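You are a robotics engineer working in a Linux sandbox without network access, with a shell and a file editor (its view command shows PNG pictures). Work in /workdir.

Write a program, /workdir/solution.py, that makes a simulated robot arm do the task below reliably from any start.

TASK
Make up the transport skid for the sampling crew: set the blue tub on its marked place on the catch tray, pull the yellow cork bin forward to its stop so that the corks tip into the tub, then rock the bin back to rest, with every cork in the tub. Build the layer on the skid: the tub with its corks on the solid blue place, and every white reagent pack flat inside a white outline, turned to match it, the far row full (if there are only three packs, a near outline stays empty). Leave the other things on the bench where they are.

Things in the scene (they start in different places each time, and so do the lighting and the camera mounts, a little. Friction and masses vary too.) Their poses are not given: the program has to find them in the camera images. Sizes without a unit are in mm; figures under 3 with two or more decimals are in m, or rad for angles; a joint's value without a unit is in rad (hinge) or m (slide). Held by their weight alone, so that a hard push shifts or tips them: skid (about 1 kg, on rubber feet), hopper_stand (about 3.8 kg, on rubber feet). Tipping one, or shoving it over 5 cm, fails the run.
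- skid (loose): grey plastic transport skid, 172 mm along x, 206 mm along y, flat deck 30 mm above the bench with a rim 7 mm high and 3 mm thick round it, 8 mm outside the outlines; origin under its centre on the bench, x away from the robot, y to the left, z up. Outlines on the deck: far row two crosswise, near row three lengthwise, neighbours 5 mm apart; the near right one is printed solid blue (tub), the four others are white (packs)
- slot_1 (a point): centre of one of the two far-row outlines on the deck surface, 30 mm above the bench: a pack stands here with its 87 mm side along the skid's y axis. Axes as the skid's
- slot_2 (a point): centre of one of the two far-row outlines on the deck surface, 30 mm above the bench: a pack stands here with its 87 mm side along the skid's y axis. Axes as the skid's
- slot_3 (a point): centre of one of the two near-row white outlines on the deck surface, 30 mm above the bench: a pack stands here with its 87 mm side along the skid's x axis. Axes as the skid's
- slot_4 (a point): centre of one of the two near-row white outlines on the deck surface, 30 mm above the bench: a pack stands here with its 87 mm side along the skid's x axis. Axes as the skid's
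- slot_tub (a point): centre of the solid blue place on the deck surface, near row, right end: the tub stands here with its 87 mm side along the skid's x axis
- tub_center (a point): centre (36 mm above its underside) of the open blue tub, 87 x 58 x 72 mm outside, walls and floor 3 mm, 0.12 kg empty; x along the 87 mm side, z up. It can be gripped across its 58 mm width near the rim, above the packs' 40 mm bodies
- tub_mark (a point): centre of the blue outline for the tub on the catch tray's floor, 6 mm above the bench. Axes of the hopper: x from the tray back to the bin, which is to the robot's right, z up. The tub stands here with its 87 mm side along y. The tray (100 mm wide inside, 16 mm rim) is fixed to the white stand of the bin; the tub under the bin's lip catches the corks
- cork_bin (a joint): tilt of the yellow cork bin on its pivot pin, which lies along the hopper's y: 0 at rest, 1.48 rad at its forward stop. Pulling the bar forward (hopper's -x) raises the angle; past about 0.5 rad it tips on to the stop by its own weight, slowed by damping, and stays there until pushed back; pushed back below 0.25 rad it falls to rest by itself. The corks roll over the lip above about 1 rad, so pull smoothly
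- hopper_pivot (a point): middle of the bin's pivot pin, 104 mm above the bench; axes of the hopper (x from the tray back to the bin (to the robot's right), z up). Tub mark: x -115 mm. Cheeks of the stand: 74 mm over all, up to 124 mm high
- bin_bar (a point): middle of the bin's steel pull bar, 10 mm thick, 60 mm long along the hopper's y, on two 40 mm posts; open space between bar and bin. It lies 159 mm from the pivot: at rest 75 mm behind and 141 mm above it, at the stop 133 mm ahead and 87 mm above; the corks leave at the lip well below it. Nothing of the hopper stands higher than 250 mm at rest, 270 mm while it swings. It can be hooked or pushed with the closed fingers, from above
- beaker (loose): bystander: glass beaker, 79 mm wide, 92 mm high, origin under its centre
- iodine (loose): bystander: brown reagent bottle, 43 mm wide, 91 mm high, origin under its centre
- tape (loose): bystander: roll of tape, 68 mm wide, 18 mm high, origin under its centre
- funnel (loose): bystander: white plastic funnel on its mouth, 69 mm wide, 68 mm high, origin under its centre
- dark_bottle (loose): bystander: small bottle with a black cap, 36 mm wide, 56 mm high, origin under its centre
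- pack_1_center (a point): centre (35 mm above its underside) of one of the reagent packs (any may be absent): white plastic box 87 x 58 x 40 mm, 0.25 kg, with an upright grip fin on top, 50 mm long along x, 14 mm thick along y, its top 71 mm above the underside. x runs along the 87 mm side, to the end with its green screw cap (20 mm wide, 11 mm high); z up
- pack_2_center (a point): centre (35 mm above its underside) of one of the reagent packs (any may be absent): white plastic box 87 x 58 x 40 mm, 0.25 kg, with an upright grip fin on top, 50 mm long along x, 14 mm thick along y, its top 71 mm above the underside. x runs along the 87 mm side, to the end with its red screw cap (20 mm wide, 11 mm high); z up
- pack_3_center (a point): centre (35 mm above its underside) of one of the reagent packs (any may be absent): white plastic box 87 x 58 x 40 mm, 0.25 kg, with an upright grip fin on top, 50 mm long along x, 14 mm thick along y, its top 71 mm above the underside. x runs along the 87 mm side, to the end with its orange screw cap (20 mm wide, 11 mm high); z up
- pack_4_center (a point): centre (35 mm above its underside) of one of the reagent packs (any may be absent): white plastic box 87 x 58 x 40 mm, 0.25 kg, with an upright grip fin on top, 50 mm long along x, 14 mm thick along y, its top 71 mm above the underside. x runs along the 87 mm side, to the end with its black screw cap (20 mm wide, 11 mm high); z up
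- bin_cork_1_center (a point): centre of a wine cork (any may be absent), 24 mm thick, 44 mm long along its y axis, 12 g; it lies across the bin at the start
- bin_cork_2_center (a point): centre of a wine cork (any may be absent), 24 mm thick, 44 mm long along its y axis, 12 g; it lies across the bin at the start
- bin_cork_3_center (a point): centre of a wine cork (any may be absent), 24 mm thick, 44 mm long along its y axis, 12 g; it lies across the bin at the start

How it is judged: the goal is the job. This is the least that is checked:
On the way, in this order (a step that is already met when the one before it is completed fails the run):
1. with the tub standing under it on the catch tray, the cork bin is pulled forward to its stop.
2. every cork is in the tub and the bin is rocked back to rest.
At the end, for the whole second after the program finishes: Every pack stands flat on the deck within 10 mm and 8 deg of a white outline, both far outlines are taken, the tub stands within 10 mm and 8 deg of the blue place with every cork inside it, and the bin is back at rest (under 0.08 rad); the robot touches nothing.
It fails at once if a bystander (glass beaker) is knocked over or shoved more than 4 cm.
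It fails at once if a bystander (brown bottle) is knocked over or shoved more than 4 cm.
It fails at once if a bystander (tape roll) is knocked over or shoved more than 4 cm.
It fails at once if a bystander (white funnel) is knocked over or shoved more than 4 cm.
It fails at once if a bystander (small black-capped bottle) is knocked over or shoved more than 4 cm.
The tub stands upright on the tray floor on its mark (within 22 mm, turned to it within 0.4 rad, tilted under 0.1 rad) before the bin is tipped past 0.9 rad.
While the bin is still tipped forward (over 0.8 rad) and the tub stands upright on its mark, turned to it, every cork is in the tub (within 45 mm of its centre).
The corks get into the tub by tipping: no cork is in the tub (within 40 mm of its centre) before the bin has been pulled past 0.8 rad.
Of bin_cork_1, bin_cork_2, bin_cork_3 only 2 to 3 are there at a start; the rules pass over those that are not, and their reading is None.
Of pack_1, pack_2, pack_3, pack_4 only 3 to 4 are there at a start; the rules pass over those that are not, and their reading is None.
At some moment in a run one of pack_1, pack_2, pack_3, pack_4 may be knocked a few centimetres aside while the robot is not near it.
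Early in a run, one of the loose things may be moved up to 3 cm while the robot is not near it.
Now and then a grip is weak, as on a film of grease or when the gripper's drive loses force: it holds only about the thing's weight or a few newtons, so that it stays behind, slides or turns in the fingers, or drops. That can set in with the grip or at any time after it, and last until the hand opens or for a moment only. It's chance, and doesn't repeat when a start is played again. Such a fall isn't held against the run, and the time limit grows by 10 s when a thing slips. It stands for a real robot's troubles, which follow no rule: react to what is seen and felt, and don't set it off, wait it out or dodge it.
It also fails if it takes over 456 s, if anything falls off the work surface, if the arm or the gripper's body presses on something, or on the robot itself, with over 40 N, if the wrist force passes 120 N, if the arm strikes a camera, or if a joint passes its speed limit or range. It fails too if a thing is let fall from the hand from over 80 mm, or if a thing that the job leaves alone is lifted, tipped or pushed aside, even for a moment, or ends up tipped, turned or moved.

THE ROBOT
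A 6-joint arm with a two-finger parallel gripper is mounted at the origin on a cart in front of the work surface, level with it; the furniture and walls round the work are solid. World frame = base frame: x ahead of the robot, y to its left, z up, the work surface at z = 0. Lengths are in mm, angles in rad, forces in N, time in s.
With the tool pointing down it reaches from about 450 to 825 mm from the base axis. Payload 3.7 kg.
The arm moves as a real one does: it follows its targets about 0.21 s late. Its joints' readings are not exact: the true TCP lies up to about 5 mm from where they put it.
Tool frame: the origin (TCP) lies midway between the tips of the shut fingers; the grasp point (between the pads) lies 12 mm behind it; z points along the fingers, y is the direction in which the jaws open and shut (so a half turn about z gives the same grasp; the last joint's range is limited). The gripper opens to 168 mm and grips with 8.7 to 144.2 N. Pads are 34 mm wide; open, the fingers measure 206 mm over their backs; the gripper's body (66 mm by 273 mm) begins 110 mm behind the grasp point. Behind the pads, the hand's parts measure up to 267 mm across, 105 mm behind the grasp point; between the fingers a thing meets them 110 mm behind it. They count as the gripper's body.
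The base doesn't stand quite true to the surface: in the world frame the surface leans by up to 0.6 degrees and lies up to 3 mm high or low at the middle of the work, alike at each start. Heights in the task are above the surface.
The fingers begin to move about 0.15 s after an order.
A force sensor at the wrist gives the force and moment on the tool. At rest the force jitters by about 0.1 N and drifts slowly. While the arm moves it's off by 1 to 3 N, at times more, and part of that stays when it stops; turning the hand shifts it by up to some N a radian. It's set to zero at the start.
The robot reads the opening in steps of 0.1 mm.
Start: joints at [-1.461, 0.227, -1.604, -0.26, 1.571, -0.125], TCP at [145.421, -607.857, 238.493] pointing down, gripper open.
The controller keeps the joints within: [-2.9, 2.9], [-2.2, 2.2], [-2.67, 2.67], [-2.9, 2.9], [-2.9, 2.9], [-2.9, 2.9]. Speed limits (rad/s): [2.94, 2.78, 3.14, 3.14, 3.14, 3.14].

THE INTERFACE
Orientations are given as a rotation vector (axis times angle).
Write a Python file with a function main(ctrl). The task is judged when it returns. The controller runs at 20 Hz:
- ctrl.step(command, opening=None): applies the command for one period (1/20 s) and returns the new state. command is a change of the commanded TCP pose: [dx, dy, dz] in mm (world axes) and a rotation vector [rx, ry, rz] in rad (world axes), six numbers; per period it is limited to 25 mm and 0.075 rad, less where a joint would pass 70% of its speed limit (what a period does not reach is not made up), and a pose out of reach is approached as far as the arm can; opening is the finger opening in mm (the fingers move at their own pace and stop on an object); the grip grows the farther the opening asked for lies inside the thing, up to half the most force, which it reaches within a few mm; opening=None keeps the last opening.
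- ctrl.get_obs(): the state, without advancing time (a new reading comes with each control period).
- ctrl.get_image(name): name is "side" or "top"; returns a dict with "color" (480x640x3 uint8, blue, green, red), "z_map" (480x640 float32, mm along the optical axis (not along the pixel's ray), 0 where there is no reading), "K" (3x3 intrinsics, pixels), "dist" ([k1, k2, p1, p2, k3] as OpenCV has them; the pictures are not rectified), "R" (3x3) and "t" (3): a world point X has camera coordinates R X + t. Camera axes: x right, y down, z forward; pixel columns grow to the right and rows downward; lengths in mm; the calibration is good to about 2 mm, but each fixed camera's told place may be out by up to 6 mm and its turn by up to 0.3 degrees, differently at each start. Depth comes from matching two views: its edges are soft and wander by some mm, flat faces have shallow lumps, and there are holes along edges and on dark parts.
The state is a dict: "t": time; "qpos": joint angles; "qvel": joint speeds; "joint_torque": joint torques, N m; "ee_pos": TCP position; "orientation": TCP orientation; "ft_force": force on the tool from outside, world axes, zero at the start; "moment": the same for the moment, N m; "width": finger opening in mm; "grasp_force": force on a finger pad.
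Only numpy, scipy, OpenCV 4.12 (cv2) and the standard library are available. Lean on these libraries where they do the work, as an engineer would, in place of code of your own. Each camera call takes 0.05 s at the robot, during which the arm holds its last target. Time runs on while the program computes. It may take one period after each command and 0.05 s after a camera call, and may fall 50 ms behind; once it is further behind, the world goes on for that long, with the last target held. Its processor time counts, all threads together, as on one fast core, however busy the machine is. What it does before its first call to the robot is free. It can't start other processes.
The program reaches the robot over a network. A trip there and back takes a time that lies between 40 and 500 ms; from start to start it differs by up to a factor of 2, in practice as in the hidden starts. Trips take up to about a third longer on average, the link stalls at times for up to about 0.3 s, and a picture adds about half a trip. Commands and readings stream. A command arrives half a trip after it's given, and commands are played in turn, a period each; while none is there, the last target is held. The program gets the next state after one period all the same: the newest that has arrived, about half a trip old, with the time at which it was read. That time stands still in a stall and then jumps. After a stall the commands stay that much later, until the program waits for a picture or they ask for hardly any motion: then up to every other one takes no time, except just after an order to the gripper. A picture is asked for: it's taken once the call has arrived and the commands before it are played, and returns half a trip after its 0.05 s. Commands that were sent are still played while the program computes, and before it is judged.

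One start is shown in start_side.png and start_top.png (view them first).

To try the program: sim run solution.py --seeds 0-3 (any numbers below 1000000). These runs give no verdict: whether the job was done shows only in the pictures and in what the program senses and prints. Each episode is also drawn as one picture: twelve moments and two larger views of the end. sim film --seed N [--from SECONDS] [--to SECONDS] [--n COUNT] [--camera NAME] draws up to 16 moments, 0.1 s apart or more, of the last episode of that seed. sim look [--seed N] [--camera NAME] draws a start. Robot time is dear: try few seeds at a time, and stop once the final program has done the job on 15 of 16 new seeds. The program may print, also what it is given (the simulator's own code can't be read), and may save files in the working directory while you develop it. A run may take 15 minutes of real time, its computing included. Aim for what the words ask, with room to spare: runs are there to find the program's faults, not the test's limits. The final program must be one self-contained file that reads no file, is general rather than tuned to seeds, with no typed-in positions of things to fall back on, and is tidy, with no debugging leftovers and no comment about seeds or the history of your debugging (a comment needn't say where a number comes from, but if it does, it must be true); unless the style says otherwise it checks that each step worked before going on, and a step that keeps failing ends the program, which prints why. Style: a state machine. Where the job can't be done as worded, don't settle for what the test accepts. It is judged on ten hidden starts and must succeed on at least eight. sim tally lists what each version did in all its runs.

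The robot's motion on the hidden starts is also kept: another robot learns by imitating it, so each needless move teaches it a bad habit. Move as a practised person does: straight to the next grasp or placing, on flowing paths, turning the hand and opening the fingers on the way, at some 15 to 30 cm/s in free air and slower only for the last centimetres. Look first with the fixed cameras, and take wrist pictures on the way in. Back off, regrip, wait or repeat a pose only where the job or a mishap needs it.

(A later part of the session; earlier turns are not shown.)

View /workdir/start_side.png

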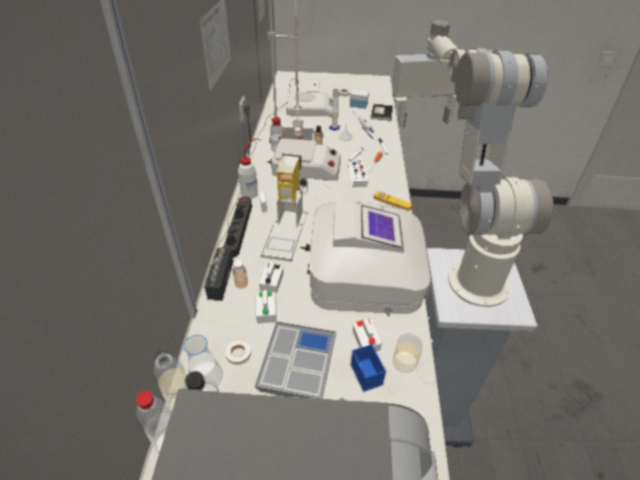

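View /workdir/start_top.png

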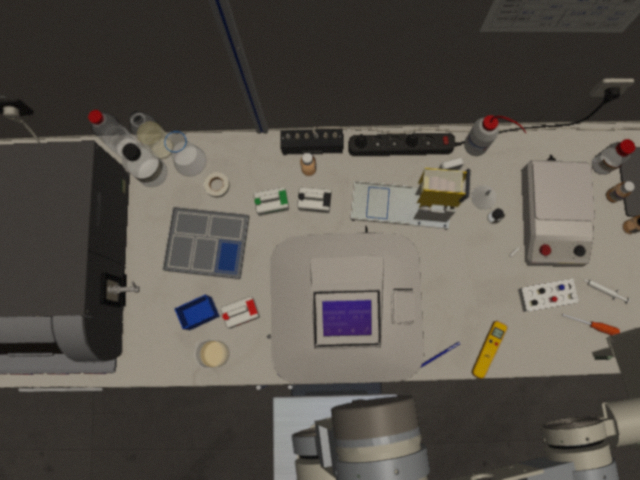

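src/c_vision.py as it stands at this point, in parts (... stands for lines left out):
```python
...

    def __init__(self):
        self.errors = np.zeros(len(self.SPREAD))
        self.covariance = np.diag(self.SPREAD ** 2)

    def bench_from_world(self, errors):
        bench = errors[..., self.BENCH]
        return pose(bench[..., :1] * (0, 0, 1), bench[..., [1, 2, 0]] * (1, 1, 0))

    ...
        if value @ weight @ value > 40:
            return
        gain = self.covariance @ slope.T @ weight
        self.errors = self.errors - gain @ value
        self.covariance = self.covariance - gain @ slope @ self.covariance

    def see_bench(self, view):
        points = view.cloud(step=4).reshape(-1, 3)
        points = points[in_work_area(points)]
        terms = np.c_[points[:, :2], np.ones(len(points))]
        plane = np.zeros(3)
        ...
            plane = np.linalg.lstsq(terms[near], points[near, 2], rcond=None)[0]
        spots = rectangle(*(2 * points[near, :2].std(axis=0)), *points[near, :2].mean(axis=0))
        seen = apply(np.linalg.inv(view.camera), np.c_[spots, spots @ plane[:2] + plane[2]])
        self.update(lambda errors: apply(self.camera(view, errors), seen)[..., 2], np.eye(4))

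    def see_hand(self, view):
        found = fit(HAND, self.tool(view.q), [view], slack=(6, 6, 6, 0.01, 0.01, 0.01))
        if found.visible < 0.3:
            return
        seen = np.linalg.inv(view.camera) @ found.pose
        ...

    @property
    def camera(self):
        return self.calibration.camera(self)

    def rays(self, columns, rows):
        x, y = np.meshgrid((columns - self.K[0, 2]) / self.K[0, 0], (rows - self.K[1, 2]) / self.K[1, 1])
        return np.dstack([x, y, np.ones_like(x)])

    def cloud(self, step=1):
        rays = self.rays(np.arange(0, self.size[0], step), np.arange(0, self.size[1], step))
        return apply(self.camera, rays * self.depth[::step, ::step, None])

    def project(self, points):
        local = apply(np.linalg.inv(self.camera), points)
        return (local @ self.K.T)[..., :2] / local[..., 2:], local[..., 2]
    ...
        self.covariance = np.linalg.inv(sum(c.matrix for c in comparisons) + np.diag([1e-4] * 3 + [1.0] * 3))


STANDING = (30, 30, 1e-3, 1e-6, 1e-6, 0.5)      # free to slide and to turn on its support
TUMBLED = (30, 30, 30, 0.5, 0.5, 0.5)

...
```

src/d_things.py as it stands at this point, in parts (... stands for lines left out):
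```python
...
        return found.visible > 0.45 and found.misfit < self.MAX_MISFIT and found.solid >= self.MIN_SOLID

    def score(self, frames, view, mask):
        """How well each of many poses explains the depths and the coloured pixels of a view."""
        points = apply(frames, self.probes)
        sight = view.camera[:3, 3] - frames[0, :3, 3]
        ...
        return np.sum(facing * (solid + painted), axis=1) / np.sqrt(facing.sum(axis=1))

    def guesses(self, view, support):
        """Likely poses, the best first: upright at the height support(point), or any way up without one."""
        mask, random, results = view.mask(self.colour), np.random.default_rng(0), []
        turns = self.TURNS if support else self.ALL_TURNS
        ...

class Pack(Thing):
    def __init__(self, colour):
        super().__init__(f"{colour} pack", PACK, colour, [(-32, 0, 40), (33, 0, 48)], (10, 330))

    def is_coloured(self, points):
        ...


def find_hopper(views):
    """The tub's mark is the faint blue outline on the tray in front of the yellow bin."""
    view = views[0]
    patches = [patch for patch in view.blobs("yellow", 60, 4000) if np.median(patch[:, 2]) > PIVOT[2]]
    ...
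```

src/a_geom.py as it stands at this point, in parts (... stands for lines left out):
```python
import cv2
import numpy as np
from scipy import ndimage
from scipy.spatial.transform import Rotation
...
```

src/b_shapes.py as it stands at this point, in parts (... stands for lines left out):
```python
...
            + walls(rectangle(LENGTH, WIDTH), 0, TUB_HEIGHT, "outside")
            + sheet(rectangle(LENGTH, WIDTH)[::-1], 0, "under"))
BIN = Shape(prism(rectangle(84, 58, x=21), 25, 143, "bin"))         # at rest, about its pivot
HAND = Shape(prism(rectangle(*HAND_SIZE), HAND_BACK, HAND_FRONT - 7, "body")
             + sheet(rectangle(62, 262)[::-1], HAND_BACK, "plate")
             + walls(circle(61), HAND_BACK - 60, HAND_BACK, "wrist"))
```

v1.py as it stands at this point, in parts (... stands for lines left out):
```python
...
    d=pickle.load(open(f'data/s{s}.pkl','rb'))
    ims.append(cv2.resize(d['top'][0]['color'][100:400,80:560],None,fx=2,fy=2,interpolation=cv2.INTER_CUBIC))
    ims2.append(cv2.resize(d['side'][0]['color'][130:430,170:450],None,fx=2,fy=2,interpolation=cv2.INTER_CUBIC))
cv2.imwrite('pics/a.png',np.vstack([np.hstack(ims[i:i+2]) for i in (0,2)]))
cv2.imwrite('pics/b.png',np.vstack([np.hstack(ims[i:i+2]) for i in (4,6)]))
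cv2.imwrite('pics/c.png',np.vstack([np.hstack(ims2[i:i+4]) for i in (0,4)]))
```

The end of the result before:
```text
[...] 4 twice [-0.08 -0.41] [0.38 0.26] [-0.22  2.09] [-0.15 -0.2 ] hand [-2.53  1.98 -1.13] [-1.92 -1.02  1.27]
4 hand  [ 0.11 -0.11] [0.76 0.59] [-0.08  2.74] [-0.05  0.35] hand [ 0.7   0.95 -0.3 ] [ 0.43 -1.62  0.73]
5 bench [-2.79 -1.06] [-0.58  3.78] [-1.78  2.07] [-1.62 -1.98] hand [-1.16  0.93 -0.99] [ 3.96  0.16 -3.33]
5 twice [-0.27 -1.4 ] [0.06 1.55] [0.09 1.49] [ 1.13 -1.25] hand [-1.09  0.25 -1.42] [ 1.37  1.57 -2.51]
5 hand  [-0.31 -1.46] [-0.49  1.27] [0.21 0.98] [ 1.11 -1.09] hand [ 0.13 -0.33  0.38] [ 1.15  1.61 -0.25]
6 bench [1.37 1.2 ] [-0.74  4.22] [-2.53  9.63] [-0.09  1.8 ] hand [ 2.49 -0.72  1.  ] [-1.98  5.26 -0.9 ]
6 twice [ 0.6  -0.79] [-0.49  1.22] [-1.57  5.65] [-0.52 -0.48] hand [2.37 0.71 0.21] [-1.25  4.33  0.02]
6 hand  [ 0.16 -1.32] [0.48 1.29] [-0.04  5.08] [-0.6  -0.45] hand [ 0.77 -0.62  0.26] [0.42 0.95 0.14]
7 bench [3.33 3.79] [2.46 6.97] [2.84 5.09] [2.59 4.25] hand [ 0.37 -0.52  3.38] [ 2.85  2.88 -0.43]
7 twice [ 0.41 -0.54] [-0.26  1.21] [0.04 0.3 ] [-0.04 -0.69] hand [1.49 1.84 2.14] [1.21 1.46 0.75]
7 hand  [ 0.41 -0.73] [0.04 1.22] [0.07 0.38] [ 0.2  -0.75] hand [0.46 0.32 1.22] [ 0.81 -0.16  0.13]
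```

```bash
cd /workdir; python3 - <<'E'
s=open('src/c_vision.py').read()
s=s.replace("seen)[..., 2], np.eye(4))","seen)[..., 2], np.eye(4) * 1.3 ** 2)")
s=s.replace('''        found = fit(HAND, self.tool(view.q), [view], slack=(6, 6, 6, 0.01, 0.01, 0.01))
''','''        found = fit(HAND, self.tool(view.q), [view], slack=(6, 6, 6, 0.01, 0.01, 0.01),
                    blurs=(0.0,) if self.sightings > 3 else (2.0, 0.0), rounds=4)
        self.sightings += 1
''').replace('''        self.covariance = np.diag(self.SPREAD ** 2)
''','''        self.covariance = np.diag(self.SPREAD ** 2)
        self.sightings = 0
        self.cameras = {}
''').replace('''        self.errors = self.errors - gain @ value
''','''        self.errors = self.errors - gain @ value
        self.cameras.clear()
''').replace('''        return self.calibration.camera(self)
''','''        known = self.calibration.cameras
        if self.name not in known:
            known[self.name] = self.calibration.camera(self)
        return known[self.name]
''')
open('src/c_vision.py','w').write(s)
E
cat > src/d_things.py <<'E'
# --------------------------------------------------------------------------------------
# The things of the job, and how each is found and held
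# --------------------------------------------------------------------------------------

def grid(*axes):
    return np.stack(np.meshgrid(*axes, indexing="ij"), axis=-1).reshape(-1, len(axes)).astype(float)


class Grip:
    """A way to hold a thing: the tool's pose in the thing's frame, leaning about the jaws' axis."""

    def __init__(self, width, tip, yaw, lean=0.0, cost=0.0):
        self.width, self.cost = width, cost
        self.tool = level_pose(*tip, yaw) @ pose(rotvec=(np.pi, 0, 0)) @ pose(rotvec=(0, lean, 0))


def grips_from_above(width, height, yaw, leans, cost):
    """The grips whose lowest finger corner is at the given height."""
    return [Grip(width, (0, 0, height + PAD_WIDTH / 2 * abs(np.sin(lean))), yaw + flip, lean, cost + 4 * abs(lean))
            for lean in np.radians(leans) for flip in (0, np.pi)]


class Thing:
    """Something with a shape and a patch of telling colour; its pose is None until it is found."""

    MAX_MISFIT, MIN_SOLID, MIN_SCORE = 0.55, 0.7, 4.0
    TURNS = pose(rotvec=np.radians(np.arange(0, 360, 10))[:, None] * (0, 0, 1))
    ALL_TURNS = pose(rotvec=Rotation.random(1500, random_state=0).as_rotvec())

    def __init__(self, name, shape, colour, anchors, patch_area):
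        self.name, self.shape, self.colour = name, shape, colour
        self.anchors, self.patch_area = np.array(anchors, float), patch_area
        self.probes, faces = shape.probes(np.ptp(shape.vertices[:, 0]) / 5)
        self.probe_normals = shape.normals[faces]
        self.probe_coloured = self.is_coloured(self.probes)
        self.pose = None
        self.lost = False

    def is_coloured(self, points):
        return np.ones(len(points), bool)

    def contains(self, points, margin):
        local = apply(np.linalg.inv(self.pose), points)
        vertices = self.shape.vertices
        return np.all((local > vertices.min(axis=0) - margin) & (local < vertices.max(axis=0) + margin), axis=-1)

    def accepts(self, found):
        return found.visible > MIN_VISIBLE and found.misfit < self.MAX_MISFIT and found.solid >= self.MIN_SOLID

    def score(self, frames, view, mask):
        """How well each of many poses explains the depths and the coloured pixels of a view."""
        sight = view.camera[:3, 3] - frames[0, :3, 3]
        facing = np.maximum((sight / np.linalg.norm(sight)) @ frames[:, :3, :3] @ self.probe_normals.T, 0)
        pixels, depth = view.project(apply(frames, self.probes))
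        index = view.index(pixels)
        beyond = np.nan_to_num(view.depth[index] - depth, nan=-10)
        solid = np.maximum(1 - (beyond / 12) ** 2, -1.0 * (beyond > 0))
        painted = np.where(self.probe_coloured, 4.0 * mask[index] - 1, -1.0 * mask[index]) * (beyond > -18)
        return np.sum(facing * (solid + painted), axis=1) / np.sqrt(facing.sum(axis=1))

    def guesses(self, view, support):
        """Likely poses, the best first: upright at the height support(point), or any way up without one."""
        mask, random, results = view.mask(self.colour), np.random.default_rng(0), []
        turns = self.TURNS if support else self.ALL_TURNS
        spread = np.array([6, 6, 0, 0, 0, 0.1] if support else [6, 6, 6, 0.15, 0.15, 0.15])
        for patch in view.blobs(self.colour, *self.patch_area):
            frames = np.repeat(turns, len(self.anchors), axis=0)
            frames[:, :3, 3] = patch.mean(axis=0) - apply(turns, self.anchors).reshape(-1, 3)
            if support:
                frames[:, 2, 3] = support(patch.mean(axis=0))
            for scale in (1, 0.7, 0.4):
                best = np.repeat(frames[np.argsort(-self.score(frames, view, mask))[:4]], 20, axis=0)
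                jitter = random.normal(size=(len(best), 6)) * spread * scale
                jitter[::20] = 0
                frames = nudge(best, jitter)
            scores = self.score(frames, view, mask)
            results.append((scores.max(), frames[scores.argmax()]))
        results.sort(key=lambda result: -result[0])
        return [frame for score, frame in results[:2] if score > self.MIN_SCORE]

    def search(self, views, support):
        for view in views:
            for guess in self.guesses(view, support):
                found = fit(self.shape, guess, views, STANDING if support else TUMBLED)
                if self.accepts(found):
                    self.pose, self.lost = found.pose, False
                    return True
        return False


class Pack(Thing):
    GRIPS = (grips_from_above(FIN_THICKNESS, PACK_BODY + 6, 0, range(-40, 41, 10), 0)
             + grips_from_above(FIN_LENGTH, PACK_BODY + 15, np.pi / 2, range(-20, 21, 10), 5))

    def __init__(self, colour):
        anchors = [(LABEL_X, 0, PACK_BODY), (CAP_X, 0, PACK_BODY + 8)]
        super().__init__(f"{colour} pack", PACK, colour, anchors, (10, 330))

    def is_coloured(self, points):
        x, y, z = points.T
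        return (np.abs(x) > FIN_LENGTH / 2 + 0.5) & (np.abs(y) < 15) & (z > PACK_BODY - 0.5)


class Tub(Thing):
    """Held by its ends: across its width, the gripper's long body would strike the bin."""

    MIN_SOLID, MIN_SCORE = 0.0, 5.0
    GRIPS = (grips_from_above(LENGTH, TUB_HEIGHT - 22, np.pi / 2, range(-30, 31, 15), 0)
             + grips_from_above(LENGTH, TUB_HEIGHT - 16, np.pi / 2, range(-30, 31, 15), 0.5))

    def __init__(self):
        super().__init__("tub", TUB, "blue", [(0, 0, 30)], (150, 4000))


class Skid(Thing):
    def __init__(self):
        super().__init__("skid", SKID, "blue", [TUB_SLOT[:3, 3]], (200, 1200))

    def is_coloured(self, points):
        return np.all(np.abs(points - TUB_SLOT[:3, 3]) < (LENGTH / 2, WIDTH / 2, 1), axis=1)


class Hopper(Thing):
    MAX_MISFIT = 0.7

    def __init__(self):
        super().__init__("hopper", TRAY, "yellow", [], (60, 4000))
        self.angle = 0.0

    def search(self, views, support):
        """The tub's mark is the faint blue outline on the tray in front of the yellow bin."""
        view = views[0]
        patches = [patch for patch in view.blobs(self.colour, *self.patch_area) if np.median(patch[:, 2]) > PIVOT[2]]
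        if not patches:
            return False
        blueness = np.log(view.colour[..., 0] + np.float32(20)) - np.log(view.colour[..., 2] + np.float32(20))
        ridge = cv2.morphologyEx(cv2.GaussianBlur(blueness, (0, 0), 1), cv2.MORPH_TOPHAT, np.ones((7, 7)))
        tries = grid(np.arange(-175, -95, 4), np.arange(-12, 52, 4), np.radians(np.arange(-126, -50, 4)))
        frames = (pose(np.median(np.vstack(patches), axis=0) * (1, 1, 0), tries[:, 2:] * (0, 0, 1))
                  @ pose(tries * (1, 1, 0)))
        corners = np.c_[rectangle(WIDTH - 4, LENGTH - 4), np.full(4, TRAY_FLOOR)]
        outline = np.linspace(corners, np.roll(corners, 1, axis=0), 5, endpoint=False).reshape(-1, 3)
        strength = ridge[view.index(view.project(apply(frames, outline))[0])]
        found = fit(self.shape, frames[np.sqrt(np.clip(strength, 0, 0.1)).sum(axis=1).argmax()], views)
        if self.accepts(found):
            self.pose, self.lost = found.pose, False
        return self.accepts(found)

    def bin_pose(self, angle):
        return self.pose @ pose(PIVOT, np.multiply.outer(angle, (0, -1, 0)))

    def bar(self, angle):
        return apply(self.bin_pose(angle), [BAR])[..., 0, :]

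    def see_angle(self, views):
        """Read the bin's tilt from the depths."""
        angles = np.arange(-0.1, BIN_STOP + 0.1, 0.01)
        frames = self.bin_pose(angles)
        probes, faces = BIN.probes(7)
        scores = np.zeros(len(angles))
        for view in views:
            sight = view.camera[:3, 3] - frames[0, :3, 3]
            facing = np.maximum((sight / np.linalg.norm(sight)) @ frames[:, :3, :3] @ BIN.normals[faces].T, 0)
            beyond = view.seen_beyond(apply(frames, probes))
            scores += np.nansum(facing * np.maximum(1 - (beyond / 12) ** 2, -1.0 * (beyond > 0)), axis=1)
        self.angle = float(np.clip(angles[scores.argmax()], 0, BIN_STOP))
        return self.angle


E
cat > src/e_scene.py <<'E'
# --------------------------------------------------------------------------------------
# The scene: where the things are, and what stands in the hand's way
# --------------------------------------------------------------------------------------

def robot_balls(q):
    """Balls that together cover the arm and the hand: centres and radii."""
    shoulder, elbow, forearm_end, link_start, wrist = arm_chain(q)
    outward = (link_start - forearm_end) / WRIST_OFFSET
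    tool = forward_kinematics(q)
    runs = [((0, 0, 0), shoulder, 130), (shoulder + 80 * outward, elbow + 80 * outward, 130),
            (elbow, forearm_end, 55), (forearm_end - 30 * outward, link_start, 70), (link_start, wrist, 42),
            (*apply(tool, [(0, 0, -350), (0, 0, -270)]), 42)]
    runs += [(*apply(tool, [(0, -115, z), (0, 115, z)]), 42) for z in (-145, -190, -235)]
    return (np.vstack([np.linspace(start, end, 8) for start, end, _ in runs]),
            np.repeat([radius for _, _, radius in runs], 8))


def robot_mask(view, q, margin):
    """The pixels of a view's camera that the robot covers at the joint angles q."""
    centres, radii = robot_balls(q)
    mask = np.zeros(view.depth.shape, np.uint8)
    for pixel, depth, radius in zip(*view.project(centres), radii):
        cv2.circle(mask, tuple(map(int, pixel)), int(view.K[0, 0] * (radius + margin) / depth), 1, -1)
    return mask > 0


class HeightMap:
    """Heights of what stands on the bench, and the same widened by several margins."""

    CELL, CORNER, SHAPE = 2.0, np.array([60.0, -800.0]), (430, 750)
    MARGINS = (0, 2, 4, 8, 12, 16, 24)
    WALL_HEIGHT, WALL_MARGIN = 320, 8           # what is too tall to pass over is passed closer by

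    @classmethod
    def cells(cls, points):
        cells = ((points[..., :2] - cls.CORNER) / cls.CELL).astype(int)
        return np.clip(cells[..., 0], 0, cls.SHAPE[0] - 1), np.clip(cells[..., 1], 0, cls.SHAPE[1] - 1)

    def __init__(self, points, solids):
        heights = np.zeros(self.SHAPE, np.int16)
        np.maximum.at(heights, self.cells(points), points[:, 2].astype(np.int16))
        heights = cv2.morphologyEx(heights, cv2.MORPH_CLOSE, np.ones((3, 3)))
        faces = [face for shape, frame in solids for face in np.split(apply(frame, shape.vertices), shape.starts[1:-1])]
        drawn = np.zeros_like(heights)
        for face in sorted(faces, key=lambda corners: corners[:, 2].max()):
            cv2.fillConvexPoly(drawn, np.column_stack(self.cells(face)[::-1]).astype(np.int32), int(face[:, 2].max()))
        self.layers = [np.maximum(heights, drawn)]
        for last, margin in zip(self.MARGINS, self.MARGINS[1:]):
            layer = self.layers[-1]
            source = layer if margin <= self.WALL_MARGIN else layer * (layer < self.WALL_HEIGHT)
            disc = cv2.getStructuringElement(cv2.MORPH_ELLIPSE, (int(2 * (margin - last) / self.CELL) + 1,) * 2)
            self.layers.append(np.maximum(layer, cv2.dilate(source, disc)))

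    def clearance(self, points):
        """The room beside or under the worst placed of the points."""
        cells = self.cells(points)
        return np.max([np.minimum(margin, points[..., 2] - layer[cells])
                       for margin, layer in zip(self.MARGINS, self.layers)], axis=0).min(axis=-1)

    def lift_needed(self, points):
        """How far the points must rise to pass over everything within the widest margin."""
        return (self.layers[-1][self.cells(points)] - points[..., 2]).max(axis=-1)


class Scene:
    """Keeps the poses of the things and a cloud of everything else up to date from the pictures."""

    def __init__(self, views, calibration):
        self.first_views = {view.name: view for view in views}
        self.skid, self.hopper, self.tub = Skid(), Hopper(), Tub()
        for view in views:
            calibration.see_bench(view)
        for thing in (self.skid, self.hopper):
            if thing.search(views[:1], lambda point: 0.0):
                calibration.see_twice(thing.shape, thing.pose, views)
        for view in views:
            calibration.see_hand(view)
        self.tub.search(views, lambda point: 0.0)
        self.packs = [pack for pack in map(Pack, ("green", "red", "orange", "black"))
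                      if pack.search(views, lambda point: 0.0)]
        self.things = [self.skid, self.hopper, self.tub] + self.packs
        self.clutter = np.empty((0, 3))
        self.complete = len(self.packs) >= 3 and all(thing.pose is not None for thing in self.things)
        if self.complete:
            for thing in (self.skid, self.hopper):
                self.track(thing, views)
            self.see_clutter(views)

    def support(self, point):
        """The height of what a thing at this point stands on."""
        for thing, height in ((self.skid, DECK_HEIGHT), (self.hopper, TRAY_FLOOR)):
            if thing.contains([(*point[:2], height)], 1)[0]:
                return height
        return 0.0

    def exposure(self, name, thing, q):
        """The share of a thing that the robot leaves open to a camera."""
        view = self.first_views[name]
        return 1 - robot_mask(view, q, 0)[view.index(view.project(apply(thing.pose, thing.probes))[0])].mean()

    def track(self, thing, views):
        """Refit a thing where it was last seen. True if it is there; it is lost if it plainly isn't."""
        views = [view for view in views if self.exposure(view.name, thing, view.q) > MIN_VISIBLE]
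        if not views:
            return False
        standing = tilt_of(thing.pose) < 1e-3
        found = fit(thing.shape, thing.pose, views, STANDING if standing else TUMBLED, blurs=(1.5, 0.0))
        if thing.accepts(found):
            thing.pose, thing.lost = found.pose, False
        elif found.visible > 0.7:
            thing.lost = True
        return thing.accepts(found)

    def find(self, thing, views):
        """Search the whole bench for a thing that has moved."""
        if thing in (self.skid, self.hopper):
            return thing.search(views, lambda point: 0.0)
        return thing.search(views, self.support) or (len(views) > 1 and thing.search(views, None))

    def see_clutter(self, views):
        """Add what has newly come into view and drop what the cameras now see through."""
        for view in views:
            first = self.first_views[view.name]
            depth = np.nan_to_num(view.depth)
            keep = (cv2.morphologyEx(depth, cv2.MORPH_GRADIENT, np.ones((3, 3))) < 40) & (depth > 0)
            if view is not first:
                keep = cv2.morphologyEx((keep & (depth < first.depth - 15)).astype(np.uint8), cv2.MORPH_OPEN,
                                        np.ones((3, 3))) > 0
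            points = view.points(keep & ~robot_mask(view, view.q, 30))
            points = points[(points[:, 2] > 12) & (np.abs(points[:, 1]) < 800) & (points[:, 0] > 100)]
            in_hand = apply(np.linalg.inv(forward_kinematics(view.q)), points)
            points = points[~np.all(np.abs(in_hand - (0, 0, -60)) < (30, 115, 70), axis=1)]
            for thing in [self.skid, self.tub] + self.packs:
                points = points[~thing.contains(points, 14)]
            in_bin = apply(np.linalg.inv(self.hopper.pose), points) - PIVOT
            points = points[~np.all(np.abs(in_bin - (-25, 0, 80)) < (135, 45, 105), axis=1)]
            self.clutter = np.vstack([self.clutter, points])
        for view in views:
            nearest = cv2.erode(np.nan_to_num(view.depth), np.ones((3, 3)))
            pixels, depth = view.project(self.clutter)
            inside = np.all((pixels > 0) & (pixels < view.size), axis=1)
            self.clutter = self.clutter[~(inside & (nearest[view.index(pixels)] > depth + 12))]

    def height_map(self, without=None, with_bin=True):
        solids = [(thing.shape, thing.pose) for thing in self.things if thing is not without]
        solids.append((STAND, self.hopper.pose))
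        if with_bin:
            solids.append((BIN_WITH_BAR, self.hopper.bin_pose(self.hopper.angle)))
        points = self.clutter if without is None else self.clutter[~without.contains(self.clutter, 8)]
        return HeightMap(points, solids)

    def offset(self, thing, place):
        """How far the worst corner of a thing is from its place, either way round."""
        corners = np.c_[rectangle(LENGTH, WIDTH), np.zeros(4)]
        return min(np.linalg.norm(apply(thing.pose, corners) - apply(place, sign * corners), axis=1).max()
                   for sign in (1, -1))

    def roomiest(self, thing, slot):
        """The slot's pose on the skid, eased aside by a little if a neighbour stands close."""
        shifts = grid(np.arange(-4, 4.5, 0.5), np.arange(-4, 4.5, 0.5), [0])
        frames = self.skid.pose @ pose(shifts) @ slot
        corners = np.c_[rectangle(LENGTH, WIDTH), np.zeros(4)]
        cost = np.linalg.norm(shifts, axis=1)
        for other in [self.tub] + self.packs:
            if other is not thing:
                between = np.linalg.inv(other.pose) @ frames
                gaps = []
                for relative in (between, np.linalg.inv(between)):
                    spots = apply(relative, corners)[..., :2]
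                    gaps.append(np.maximum(spots.min(axis=1), -spots.max(axis=1)) - (LENGTH / 2, WIDTH / 2))
                cost += 2 * np.maximum(4 - np.hstack(gaps).max(axis=1), 0) ** 2
        return frames[cost.argmin()]


E
cat > src/f_motion.py <<'E'
# --------------------------------------------------------------------------------------
# Motion
# --------------------------------------------------------------------------------------

PERIOD = 0.05
TRAVEL_SPEED, TURN_SPEED, JOINT_SPEED = 270.0, 1.2, 1.5      # mm/s, rad/s, rad/s
HEADROOM = 22.0             # over whatever the hand or its load passes


def box_points(size_x, size_y, z, y=0.0):
    return grid(np.linspace(-0.5, 0.5, int(size_x / 17) + 2) * size_x,
                np.linspace(-0.5, 0.5, int(size_y / 17) + 2) * size_y + y, np.atleast_1d(z))


def finger_points(opening):
    return np.vstack([box_points(PAD_WIDTH, FINGER_THICKNESS, (0, -25, -60), side * (opening + FINGER_THICKNESS) / 2)
                      for side in (1, -1)])


def body_points(opening):
    """The underside and the flanks of the gripper's body, and the slides that carry the fingers."""
    flanks = grid(np.array([-0.5, 0.5]) * HAND_SIZE[0], np.linspace(-0.5, 0.5, 10) * HAND_SIZE[1],
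                  np.linspace(HAND_FRONT, HAND_BACK, 4)[1:])
    return np.vstack([box_points(*HAND_SIZE, HAND_FRONT), flanks, box_points(40, opening + 100, HAND_FRONT + 8),
                      box_points(64, 64, -375)])


def reachable(q):
    return np.all(np.abs(q) < JOINT_RANGE - 0.08, axis=-1) & (q[..., 2] < -0.3)


def blend(start, end, shares):
    return nudge(np.broadcast_to(start, (len(shares), 4, 4)), np.outer(shares, twist_between(start, end)))


def ease(seconds):
    """Shares of a move for each period, starting and ending at rest."""
    return (1 - np.cos(np.linspace(0, np.pi, int(seconds / PERIOD) + 2)[1:])) / 2


def raised(frame, height):
    return pose((0, 0, height)) @ frame


def plan_arch(start, end, points, heights):
    """Poses from start to end: straight up, over the obstacles in the lowest arch, and straight down."""
    shares = np.linspace(0, 1, 41)
    straight = blend(start, end, shares)
    across = np.cross(end[:3, 3] - start[:3, 3], (0, 0, 1))
    best, least = None, np.inf
    for bend in (0, 0.12, -0.12, 0.24, -0.24):
        frames = straight.copy()
        frames[:, :3, 3] += np.outer(4 * shares * (1 - shares), bend * across)
        needed = frames[:, 2, 3] + np.maximum(heights.lift_needed(apply(frames, points)) + HEADROOM, 0)
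        outline = np.r_[np.c_[shares * 1000, needed], [(0, -1000), (1000, -1000)]].astype(np.float32)
        hull = np.sort(cv2.convexHull(outline, returnPoints=False).ravel())[:-2]
        frames[:, 2, 3] = np.interp(shares, shares[hull], needed[hull])
        frames = np.concatenate([[start], frames, [end]])
        length = np.linalg.norm(np.diff(frames[:, :3, 3], axis=0), axis=1).sum()
        q = inverse_kinematics(frames[1:-1])
        if length < least and reachable(q).all() and np.abs(np.diff(q, axis=0)).max() < 1:
            best, least = frames, length
    return best


def pace(frames, leave_speed, arrive_speed):
    """Resample a path for each period: gentle at its ends, brisk between, with the corners rounded."""
    twists = twist_between(frames[0], frames)
    steps = np.diff(twists, axis=0)
    joint_steps = np.nan_to_num(np.abs(np.diff(inverse_kinematics(frames), axis=0))).max(axis=1)
    spans = np.max([np.linalg.norm(steps[:, :3], axis=1) / TRAVEL_SPEED,
                    np.linalg.norm(steps[:, 3:], axis=1) / TURN_SPEED, joint_steps / JOINT_SPEED], axis=0)
    knots = np.r_[0, np.cumsum(spans + 1e-9)] * TRAVEL_SPEED
    along = [0.0]
    while along[-1] < knots[-1]:
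        speed = min(TRAVEL_SPEED, leave_speed + 5 * along[-1], arrive_speed + 4 * (knots[-1] - along[-1]))
        along.append(along[-1] + speed * PERIOD)
    samples = np.column_stack([np.interp(np.pad(along, 4, mode="edge"), knots, column) for column in twists.T])
    samples = ndimage.gaussian_filter1d(samples, 2.6, axis=0, mode="nearest", radius=5)
    samples[-1] = twists[-1]
    return nudge(np.broadcast_to(frames[0], (len(samples), 4, 4)), samples)


class Robot:
    """Streams bench-frame tool poses to the controller and keeps the newest state."""

    def __init__(self, ctrl, calibration):
        self.ctrl, self.calibration = ctrl, calibration
        self.state = ctrl.get_obs()
        self.q = np.array(self.state["qpos"])           # as last commanded
        self.opening = self.state["width"]

    @property
    def tool(self):
        return self.calibration.tool(self.q)

    def follow(self, frames, openings=None, alarm=None):
        """Play one pose each period. If alarm(state) goes off, brake along the path and return False."""
        joints = self.calibration.joints(frames)
        if not np.isfinite(joints).all():
            raise StepFailed("a pose is out of reach")
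        joints = np.vstack([self.q, joints])
        targets = forward_kinematics(joints)
        commands = twist_between(targets[:-1], targets[1:])
        for index, command in enumerate(commands):
            if openings is not None:
                self.opening = float(openings[index])
            self.state, self.q = self.ctrl.step(command, self.opening), joints[index + 1]
            if alarm and alarm(self.state):
                braking = index + 1 + np.cumsum([0.75, 0.5, 0.25])
                ahead = np.column_stack([np.interp(braking, range(len(joints)), column) for column in joints.T])
                self.follow(self.calibration.tool(ahead))
                return False
        return True

    def hold(self, seconds, opening=None):
        if opening is not None:
            self.opening = float(opening)
        for _ in range(int(np.ceil(seconds / PERIOD - 1e-6))):
            self.state = self.ctrl.step(np.zeros(6), self.opening)

    def picture(self, name):
        view = View(name, self.ctrl.get_image(name), self.q, self.calibration)
        self.state = self.ctrl.get_obs()
        return view


E
cat > src/g_job.py <<'E'
# --------------------------------------------------------------------------------------
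# The job, as a state machine: each state is a method that returns the next state
# --------------------------------------------------------------------------------------

SQUEEZE, BAR_SQUEEZE = 2.0, 1.0     # how far inside a thing the fingers are sent
FINGER_SPEED, FINGER_DELAY, ARM_DELAY = 130.0, 0.15, 0.25
HOVER = 16.0                # a load is checked this far over its place, clear of the rims
PLACE_TOLERANCE = 7.0       # for the worst corner of a thing
MAX_TRIES = 5


class StepFailed(Exception):
    """A step did not work; the machine looks at the scene again and retries."""


class Transfer:
    """Taking one thing to one place: place() gives the pose, in_hand is the thing's pose in the tool frame."""

    def __init__(self, thing, place, grip, turn, approach_opening, release_opening):
        self.thing, self.place, self.grip, self.turn = thing, place, grip, turn
        self.approach_opening, self.release_opening = approach_opening, release_opening
        self.in_hand = np.linalg.inv(grip.tool)

    def tool_at_place(self):
        return self.place() @ self.turn @ np.linalg.inv(self.in_hand)


class Job:
    def __init__(self, ctrl):
        self.calibration = Calibration()
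        self.robot = Robot(ctrl, self.calibration)
        self.scene = None
        self.views = []             # the pictures of the latest look
        self.confirmed = set()      # the things seen in them
        self.transfer = None
        self.step = "finding the things"
        self.tries = {}
        self.poured = False

    def run(self):
        state = self.survey
        while state:
            try:
                state = state()
            except StepFailed as failure:
                print(f"{self.step}: {failure}")
                self.tries[self.step] = self.tries.get(self.step, 0) + 1
                if self.tries[self.step] >= MAX_TRIES:
                    print(f"Stopped: {self.step} keeps failing.")
                    return
                state = self.recover if self.scene else self.survey

    # ---- looking

    def look(self, needed, held=None, camera=None):
        """Take the picture that best shows the needed things, and the other one only if that isn't enough."""
        scene = self.scene
        names = sorted(scene.first_views, key=lambda name: (
            name != camera, -round(sum(scene.exposure(name, thing, self.robot.q) for thing in needed), 1)))
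        self.views, self.confirmed = [], set()
        needed = [thing for thing in needed if thing is not held]
        for name in names:
            self.views.append(self.robot.picture(name))
            self.calibration.see_hand(self.views[-1])
            for thing in scene.things:
                covered = thing is scene.hopper and scene.support(scene.tub.pose[:3, 3]) == TRAY_FLOOR
                if thing is held or thing in self.confirmed or covered:
                    continue
                if scene.track(thing, self.views) or (thing.lost and scene.find(thing, self.views)):
                    self.confirmed.add(thing)
            if self.confirmed.issuperset(needed) and not any(thing.lost for thing in scene.things):
                break
        if not any(thing.lost for thing in scene.things):
            scene.see_clutter(self.views)

    def holds(self, width):
        state = self.robot.state
        return state["grasp_force"] > 4 and abs(state["width"] - width) < 3

    # ---- deciding

    def mark(self):
        return self.scene.hopper.pose @ level_pose(0, 0, TRAY_FLOOR, np.pi / 2)

    def stands_in(self, thing, slot):
        return self.scene.offset(thing, self.scene.skid.pose @ slot) < PLACE_TOLERANCE

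    def loose_packs(self):
        """The packs still to be placed, from right to left."""
        loose = [pack for pack in self.scene.packs if not any(self.stands_in(pack, slot) for slot in PACK_SLOTS)]
        return sorted(loose, key=lambda pack: (pack.pose[2, 3] < 8, np.arctan2(*pack.pose[1::-1, 3])))

    def free_slots(self):
        """The outlines to be filled next: the far row first."""
        far, near = ([slot for slot in row if not any(self.stands_in(pack, slot) for pack in self.scene.packs)]
                     for row in (FAR_SLOTS, NEAR_SLOTS))
        return far or (near if len(self.scene.packs) == len(PACK_SLOTS) else near[::-1])

    def plan_transfer(self, thing, places):
        """Choose the grip with room at both ends that leans and turns the hand least."""
        heights = self.scene.height_map(without=thing)

        def room(tool, width, gaps):
            """The widest of the gaps at which the hand fits, its cost, and the last joint's angle."""
            q = inverse_kinematics(tool)
            if tool[2, 2] > -0.55 or not reachable(q):
                return None
            body = heights.clearance(apply(tool, body_points(width + gaps[0])))
            if body < 2:
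                return None
            for gap in gaps:
                fingers = heights.clearance(apply(tool, finger_points(width + gap)))
                if fingers >= 8 or (gap == gaps[-1] and fingers >= 0):
                    return width + gap, 0.05 * max(12 - body, 0) ** 2 + 0.1 * max(4 - fingers, 0), q[5]
            return None

        best, least = None, np.inf
        for rank, place in enumerate(places):
            target = place()
            for grip in sorted(thing.GRIPS, key=lambda grip: grip.cost):
                if 2 * rank + grip.cost >= least:
                    break
                pick = room(thing.pose @ grip.tool, grip.width, (36, 24, 14, 6))
                for turn in pose(rotvec=[(0, 0, 0), (0, 0, np.pi)]) if pick else ():
                    drop = room(target @ turn @ grip.tool, grip.width, (14, 9, 5))
                    if drop:
                        cost = (2 * rank + grip.cost + pick[1] + drop[1]
                                + 0.5 * (abs(pick[2] - self.robot.q[5]) + abs(drop[2] - pick[2])))
                        if cost < least and max(abs(pick[2] - self.robot.q[5]), abs(drop[2] - pick[2])) < 3:
                            best, least = Transfer(thing, place, grip, turn, pick[0], drop[0]), cost
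        return best

    def travel(self, target, opening=None, load=None, alarm=None, arrive_speed=40):
        """Move over the obstacles to a pose, setting the fingers once they are clear."""
        robot, scene = self.robot, self.scene
        opening = robot.opening if opening is None else opening
        points = np.vstack([body_points(opening), finger_points(opening), finger_points(robot.opening)])
        if load:
            points = np.vstack([points, apply(load.in_hand, np.vstack([load.thing.shape.vertices, load.thing.probes]))])
        arch = plan_arch(robot.tool, target, points, scene.height_map(without=load.thing if load else None))
        if arch is None:
            raise StepFailed("there is no free path")
        frames = pace(arch, 50 if load else 90, arrive_speed)
        clear = np.maximum.accumulate(frames[:, 2, 3] > min(frames[0, 2, 3] + 40, frames[:, 2, 3].max() - 1))
        self.confirmed = set()
        return robot.follow(frames, np.where(clear, opening, robot.opening), alarm)

    # ---- states

    def survey(self):
        self.views = [self.robot.picture(name) for name in ("top", "side")]
        scene = Scene(self.views, self.calibration)
        if not scene.complete:
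            raise StepFailed("the skid, the hopper, the tub and three packs are not all in sight")
        self.scene, self.confirmed = scene, set(scene.things)
        return self.choose

    def choose(self):
        """The packs go first, which frees the tub's ends for the fingers."""
        scene = self.scene
        if any(thing.lost for thing in scene.things):
            return self.recover
        if self.loose_packs():
            thing, goal = self.loose_packs()[0], "the skid"
            places = [partial(scene.roomiest, thing, slot) for slot in self.free_slots()]
        elif not self.poured and scene.offset(scene.tub, self.mark()) > PLACE_TOLERANCE:
            thing, goal, places = scene.tub, "the tray", [self.mark]
        elif not self.poured or scene.hopper.angle > 0.15:
            self.step = "tipping the bin"
            return self.take_bar
        elif not self.stands_in(scene.tub, TUB_SLOT):
            thing, goal, places = scene.tub, "the skid", [partial(scene.roomiest, scene.tub, TUB_SLOT)]
        else:
            self.step = "checking the layer"
            return self.inspect
        self.step = f"taking the {thing.name} to {goal}"
        if thing not in self.confirmed:
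            return self.recover
        self.transfer = self.plan_transfer(thing, places)
        if self.transfer is None:
            raise StepFailed("there is no room for the hand")
        return self.pick

    def pick(self):
        robot, transfer, thing = self.robot, self.transfer, self.transfer.thing
        width = transfer.grip.width
        self.travel(thing.pose @ transfer.grip.tool, transfer.approach_opening)
        robot.hold(FINGER_DELAY + (robot.opening - width) / FINGER_SPEED + 0.1, width - SQUEEZE)
        self.look([thing, self.scene.hopper if transfer.place == self.mark else self.scene.skid], held=thing)
        if not self.holds(width):
            raise StepFailed("the fingers did not get a firm hold")
        self.see_load()
        return self.carry

    def see_load(self):
        """Measure how the load sits in the fingers; the pads leave it free only within their own plane."""
        transfer, tool = self.transfer, self.robot.tool
        thing = transfer.thing
        found = fit(thing.shape, tool @ transfer.in_hand, self.views)
        if thing.accepts(found):
            shift = (np.linalg.inv(tool) @ found.pose - transfer.in_hand)[:3, 3]
            transfer.in_hand = pose(shift * (0.5, 0, 0.5)) @ transfer.in_hand
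        thing.pose = tool @ transfer.in_hand

    def carry(self):
        transfer, thing = self.transfer, self.transfer.thing
        arrived = self.travel(raised(transfer.tool_at_place(), HOVER), load=transfer,
                              alarm=lambda state: not self.holds(transfer.grip.width), arrive_speed=60)
        thing.pose = self.robot.tool @ transfer.in_hand
        if arrived:
            self.robot.hold(ARM_DELAY)
            upcoming = [pack for pack in self.loose_packs() if pack is not thing] + [self.scene.tub]
            self.look([thing, upcoming[0]], held=thing)
        if not (arrived and self.holds(transfer.grip.width)):
            thing.lost = True
            raise StepFailed("it slipped from the fingers")
        self.see_load()
        return self.set_down

    def set_down(self):
        robot, transfer = self.robot, self.transfer
        start, end = robot.tool, transfer.tool_at_place()
        shares = ease(0.6)
        frames = blend(start, end, np.minimum(3 * shares, 1))
        frames[:, 2, 3] = start[2, 3] + shares * (end[2, 3] - start[2, 3])
        robot.follow(frames)
        robot.hold(0.1)
        robot.hold(0.1, transfer.release_opening)
        transfer.thing.pose = transfer.place() @ transfer.turn
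        return self.choose

    def bar_tool(self, angles, yaw):
        """Tool poses that hold the bar by its ends, with the pads clear of the bin."""
        hopper = self.scene.hopper
        tips = hopper.bar(angles) + hopper.pose[:3, :3] @ (6, 0, -9)
        return pose(tips, (0, 0, yaw)) @ pose(rotvec=(np.pi, 0, 0))

    def take_bar(self):
        robot, scene, hopper = self.robot, self.scene, self.scene.hopper
        yaw = yaw_of(robot.tool) + wrap(yaw_of(hopper.pose) - yaw_of(robot.tool), np.pi)
        self.travel(self.bar_tool(hopper.angle, yaw), BAR_LENGTH + 30)
        robot.hold(FINGER_DELAY + 30 / FINGER_SPEED + 0.1, BAR_LENGTH - BAR_SQUEEZE)
        self.look([scene.tub])
        if not self.holds(BAR_LENGTH):
            raise StepFailed("the fingers did not get hold of the bar")
        if self.poured:
            return self.rock_back
        if scene.tub not in self.confirmed or scene.offset(scene.tub, self.mark()) > PLACE_TOLERANCE:
            raise StepFailed("the tub is not on its mark")
        return self.pull

    def swing(self, angle, speed):
        hopper = self.scene.hopper
        angles = hopper.angle + (angle - hopper.angle) * ease(max(abs(angle - hopper.angle) / speed, 0.5))
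        self.robot.follow(self.bar_tool(angles, yaw_of(self.robot.tool)))
        hopper.angle = angle

    def pull(self):
        self.swing(BIN_STOP, 0.6)
        self.robot.hold(ARM_DELAY + 0.3)
        self.look([], camera="side")
        if self.scene.hopper.see_angle(self.views) < BIN_STOP - 0.1:
            raise StepFailed("the bin did not reach its stop")
        self.scene.hopper.angle, self.poured = BIN_STOP, True
        return self.rock_back

    def rock_back(self):
        self.swing(0.0, 0.8)
        self.robot.hold(ARM_DELAY, BAR_LENGTH + 30)
        self.look([self.scene.tub])
        if self.scene.hopper.see_angle(self.views) > 0.15:
            raise StepFailed("the bin did not come back to rest")
        self.scene.hopper.angle = 0.0
        return self.choose

    def recover(self):
        raise SystemExit

    def inspect(self):
        robot = self.robot
        robot.follow(pace(np.array([robot.tool, raised(robot.tool, 120)]), 90, 200))
        robot.hold(ARM_DELAY)
        self.look([self.scene.tub] + self.scene.packs)
        print([(t.name, t in self.confirmed) for t in self.scene.things])
        return None


def main(ctrl):
    Job(ctrl).run()
E
python3 - <<'E'
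s=open('src/a_geom.py').read().replace("import cv2\n","from functools import partial\n\nimport cv2\n",1);open('src/a_geom.py','w').write(s)
s=open('src/b_shapes.py').read().replace("HAND = Shape",'''BIN_WITH_BAR = Shape(prism(rectangle(104, 62, x=29), 0, 146, "bin"))
STAND = Shape(prism(rectangle(90, 86, x=PIVOT[0] + 27), 0, 124, "stand"))
HAND = Shape''',1);open('src/b_shapes.py','w').write(s)
s=open('src/c_vision.py').read()
a=s.index("    def cloud(");b=s.index("    def project")
s=s[:a]+'''    def points(self, mask):
        """Where on the bench the pixels of a mask lie."""
        rows, columns = np.nonzero(mask)
        rays = np.c_[columns, rows, np.ones(len(rows))] @ np.linalg.inv(self.K).T
        return apply(self.camera, rays * self.depth[rows, columns, None])

'''+s[b:]
s=s.replace('''        points = view.cloud(step=4).reshape(-1, 3)
''','''        sample = np.zeros(view.depth.shape, bool)
        sample[::4, ::4] = True
        points = view.points(sample)
''').replace("STANDING = (","MIN_VISIBLE = 0.45                              # share of a shape that a fit needs to see\nSTANDING = (")
open('src/c_vision.py','w').write(s)
E
cat > hook.py <<'E'

# ---------------- dev wrapper
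import pickle, time, traceback
np.set_printoptions(precision=1,suppress=True,linewidth=200)
class Rec:
    def __init__(s,c): s.c=c;s.ev=[];s.t=0;s.o=None
    def get_obs(s): o=s.c.get_obs();s.ev.append(('obs',o));s.t=o['t'];s.o=o;return o
    def step(s,cmd,opening=None): o=s.c.step(cmd,opening);s.ev.append(('step',o,np.array(cmd),opening));s.t=o['t'];s.o=o;return o
    def get_image(s,n): i=s.c.get_image(n);s.ev.append(('img',i,n));return i
def instrument(r,log):
    def wrapstate(n):
        f=getattr(Job,n)
        def g(self,*a,**k):
            r.ev.append(('state',n));x=f(self,*a,**k)
            if n=='choose' and getattr(x,'__name__','')=='pick':
                t=self.transfer;log('%.1f %s at %s yaw %.0f tilt %.0f grip w%.0f cost %.1f open %.0f/%.0f'%(r.t,self.step,t.thing.pose[:3,3],np.degrees(yaw_of(t.thing.pose)),np.degrees(tilt_of(t.thing.pose)),t.grip.width,t.grip.cost,t.approach_opening,t.release_opening))
            return x
        g.__name__=n;setattr(Job,n,g)
    for n in 'survey choose pick carry set_down take_bar pull rock_back recover inspect'.split(): wrapstate(n)
def summary(job):
    sc=job.scene
    if sc:
        for t in sc.packs+[sc.tub]:
            L=np.linalg.inv(sc.skid.pose)@t.pose;s=min(PACK_SLOTS+[TUB_SLOT],key=lambda s:np.linalg.norm(s[:3,3]-L[:3,3]))
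            print('   END',t.name,s[:2,3],(L-s)[:3,3],'%.1f deg'%np.degrees(wrap(yaw_of(L)-yaw_of(s),np.pi)),t in job.confirmed)
def main(ctrl):
    r=Rec(ctrl);instrument(r,print);job=Job(r)
    try: job.run()
    except BaseException: print(traceback.format_exc()[-900:])
    summary(job)
    fn='data/run_%d.pkl'%(abs([e for e in r.ev if e[0]=='img'][0][1]['t'][1])*1000)
    print('t=%.1f'%r.t,'pictures',''.join(e[2][0] for e in r.ev if e[0]=='img'),'LOG',fn)
    pickle.dump(r.ev,open(fn,'wb'))
E
cat > go.sh <<'E'
#!/bin/bash
cd /workdir; cat src/*.py > solution.py; cat solution.py hook.py > devrun.py
sim run devrun.py --seeds $1 > last.txt 2>&1
awk '/^seed [0-9]+:/{s=$2;sub(":","",s)} /LOG data/{system("mv " $NF " data/r" s ".pkl")}' last.txt
cat last.txt >> all.txt; cat last.txt
E
chmod +x go.sh
cat > t9.py <<'E'
from dev import *
from util import load
class Fake:
    def __init__(s,d): s.d=d
    def get_obs(s): return s.d['obs']
    def get_image(s,n): return s.d[n][0]
    def step(s,c,o=None): s.n+=1;s.m=np.maximum(s.m,[np.linalg.norm(c[:3]),np.linalg.norm(c[3:])*100]);return s.d['obs']
ims=[]
for s in range(8):
    F=Fake(load(s));F.m=0;j=Job(F);t=time.process_time();j.survey();print(s,'survey %.2f'%(time.process_time()-t),len(j.scene.clutter))
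    if s<2:
        from util import col
        ims.append(col(j.scene.height_map().layers[0][::-1,::-1].astype(float),0,300))
    for k in range(7):
        j.confirmed=set(j.scene.things);t=time.process_time()
        try: st=j.choose()
        except StepFailed as e: print('FAIL',j.step,e);break
        if st==j.take_bar: j.poured=True;continue
        if st!=j.pick: break
        T=j.transfer;t1=time.process_time()-t;H=j.scene.height_map(without=T.thing)
        cl=[H.clearance(apply(x,f(o))) for x,o in((T.thing.pose@T.grip.tool,T.approach_opening),(T.tool_at_place(),T.release_opening)) for f in(body_points,finger_points)]
        F.n=0;j.travel(T.thing.pose@T.grip.tool,T.approach_opening);n1=F.n;q1=j.robot.q[5];j.robot.opening=T.grip.width;j.travel(T.tool_at_place(),load=T);T.thing.pose=T.place()@T.turn
        print('  ',j.step,'w',T.grip.width,'cost %.1f'%T.grip.cost,T.approach_opening,T.release_opening,np.array(cl),'t=%.2f'%t1,n1,F.n-n1,'q6 %.1f %.1f'%(q1,j.robot.q[5]),F.m)
cv2.imwrite('pics/a.png',cv2.resize(np.vstack(ims),None,fx=2,fy=2,interpolation=0))
E
python3 t9.py
```

View /workdir/pics/a.png

```text
0 survey 2.12 267615
   taking the green pack to the skid w 14.0 cost 0.0 50.0 28.0 [24. 24. 24. 24.] t=0.12 93 39 q6 -1.6 -1.0 [13.52  4.39]
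   taking the black pack to the skid w 14.0 cost 0.0 50.0 28.0 [24. 24. 24. 24.] t=0.10 43 46 q6 -1.0 -1.1 [13.52  4.39]
   taking the red pack to the skid w 14.0 cost 0.0 50.0 28.0 [24. 24. 24. 24.] t=0.12 40 45 q6 -1.2 -2.5 [13.52  6.  ]
   taking the tub to the tray w 87.0 cost 0.5 123.0 101.0 [24. 24. 12. 24.] t=0.14 79 68 q6 -0.6 -1.8 [13.52  6.  ]
   taking the tub to the skid w 87.0 cost 0.5 123.0 92.0 [12. 24. 24.  2.] t=0.15 22 59 q6 -1.8 -1.1 [13.52  6.  ]
1 survey 1.88 257783
Traceback (most recent call last):
  File "/workdir/t9.py", line 22, in <module>
    F.n=0;j.travel(T.thing.pose@T.grip.tool,T.approach_opening);n1=F.n;q1=j.robot.q[5];j.robot.opening=T.grip.width;j.travel(T.tool_at_place(),load=T);T.thing.pose=T.place()@T.turn
          ~~~~~~~~^^^^^^^^^^^^^^^^^^^^^^^^^^^^^^^^^^^^^^^^^^^^^
  File "solution.py", line 1129, in travel
dev.StepFailed: there is no free path
```

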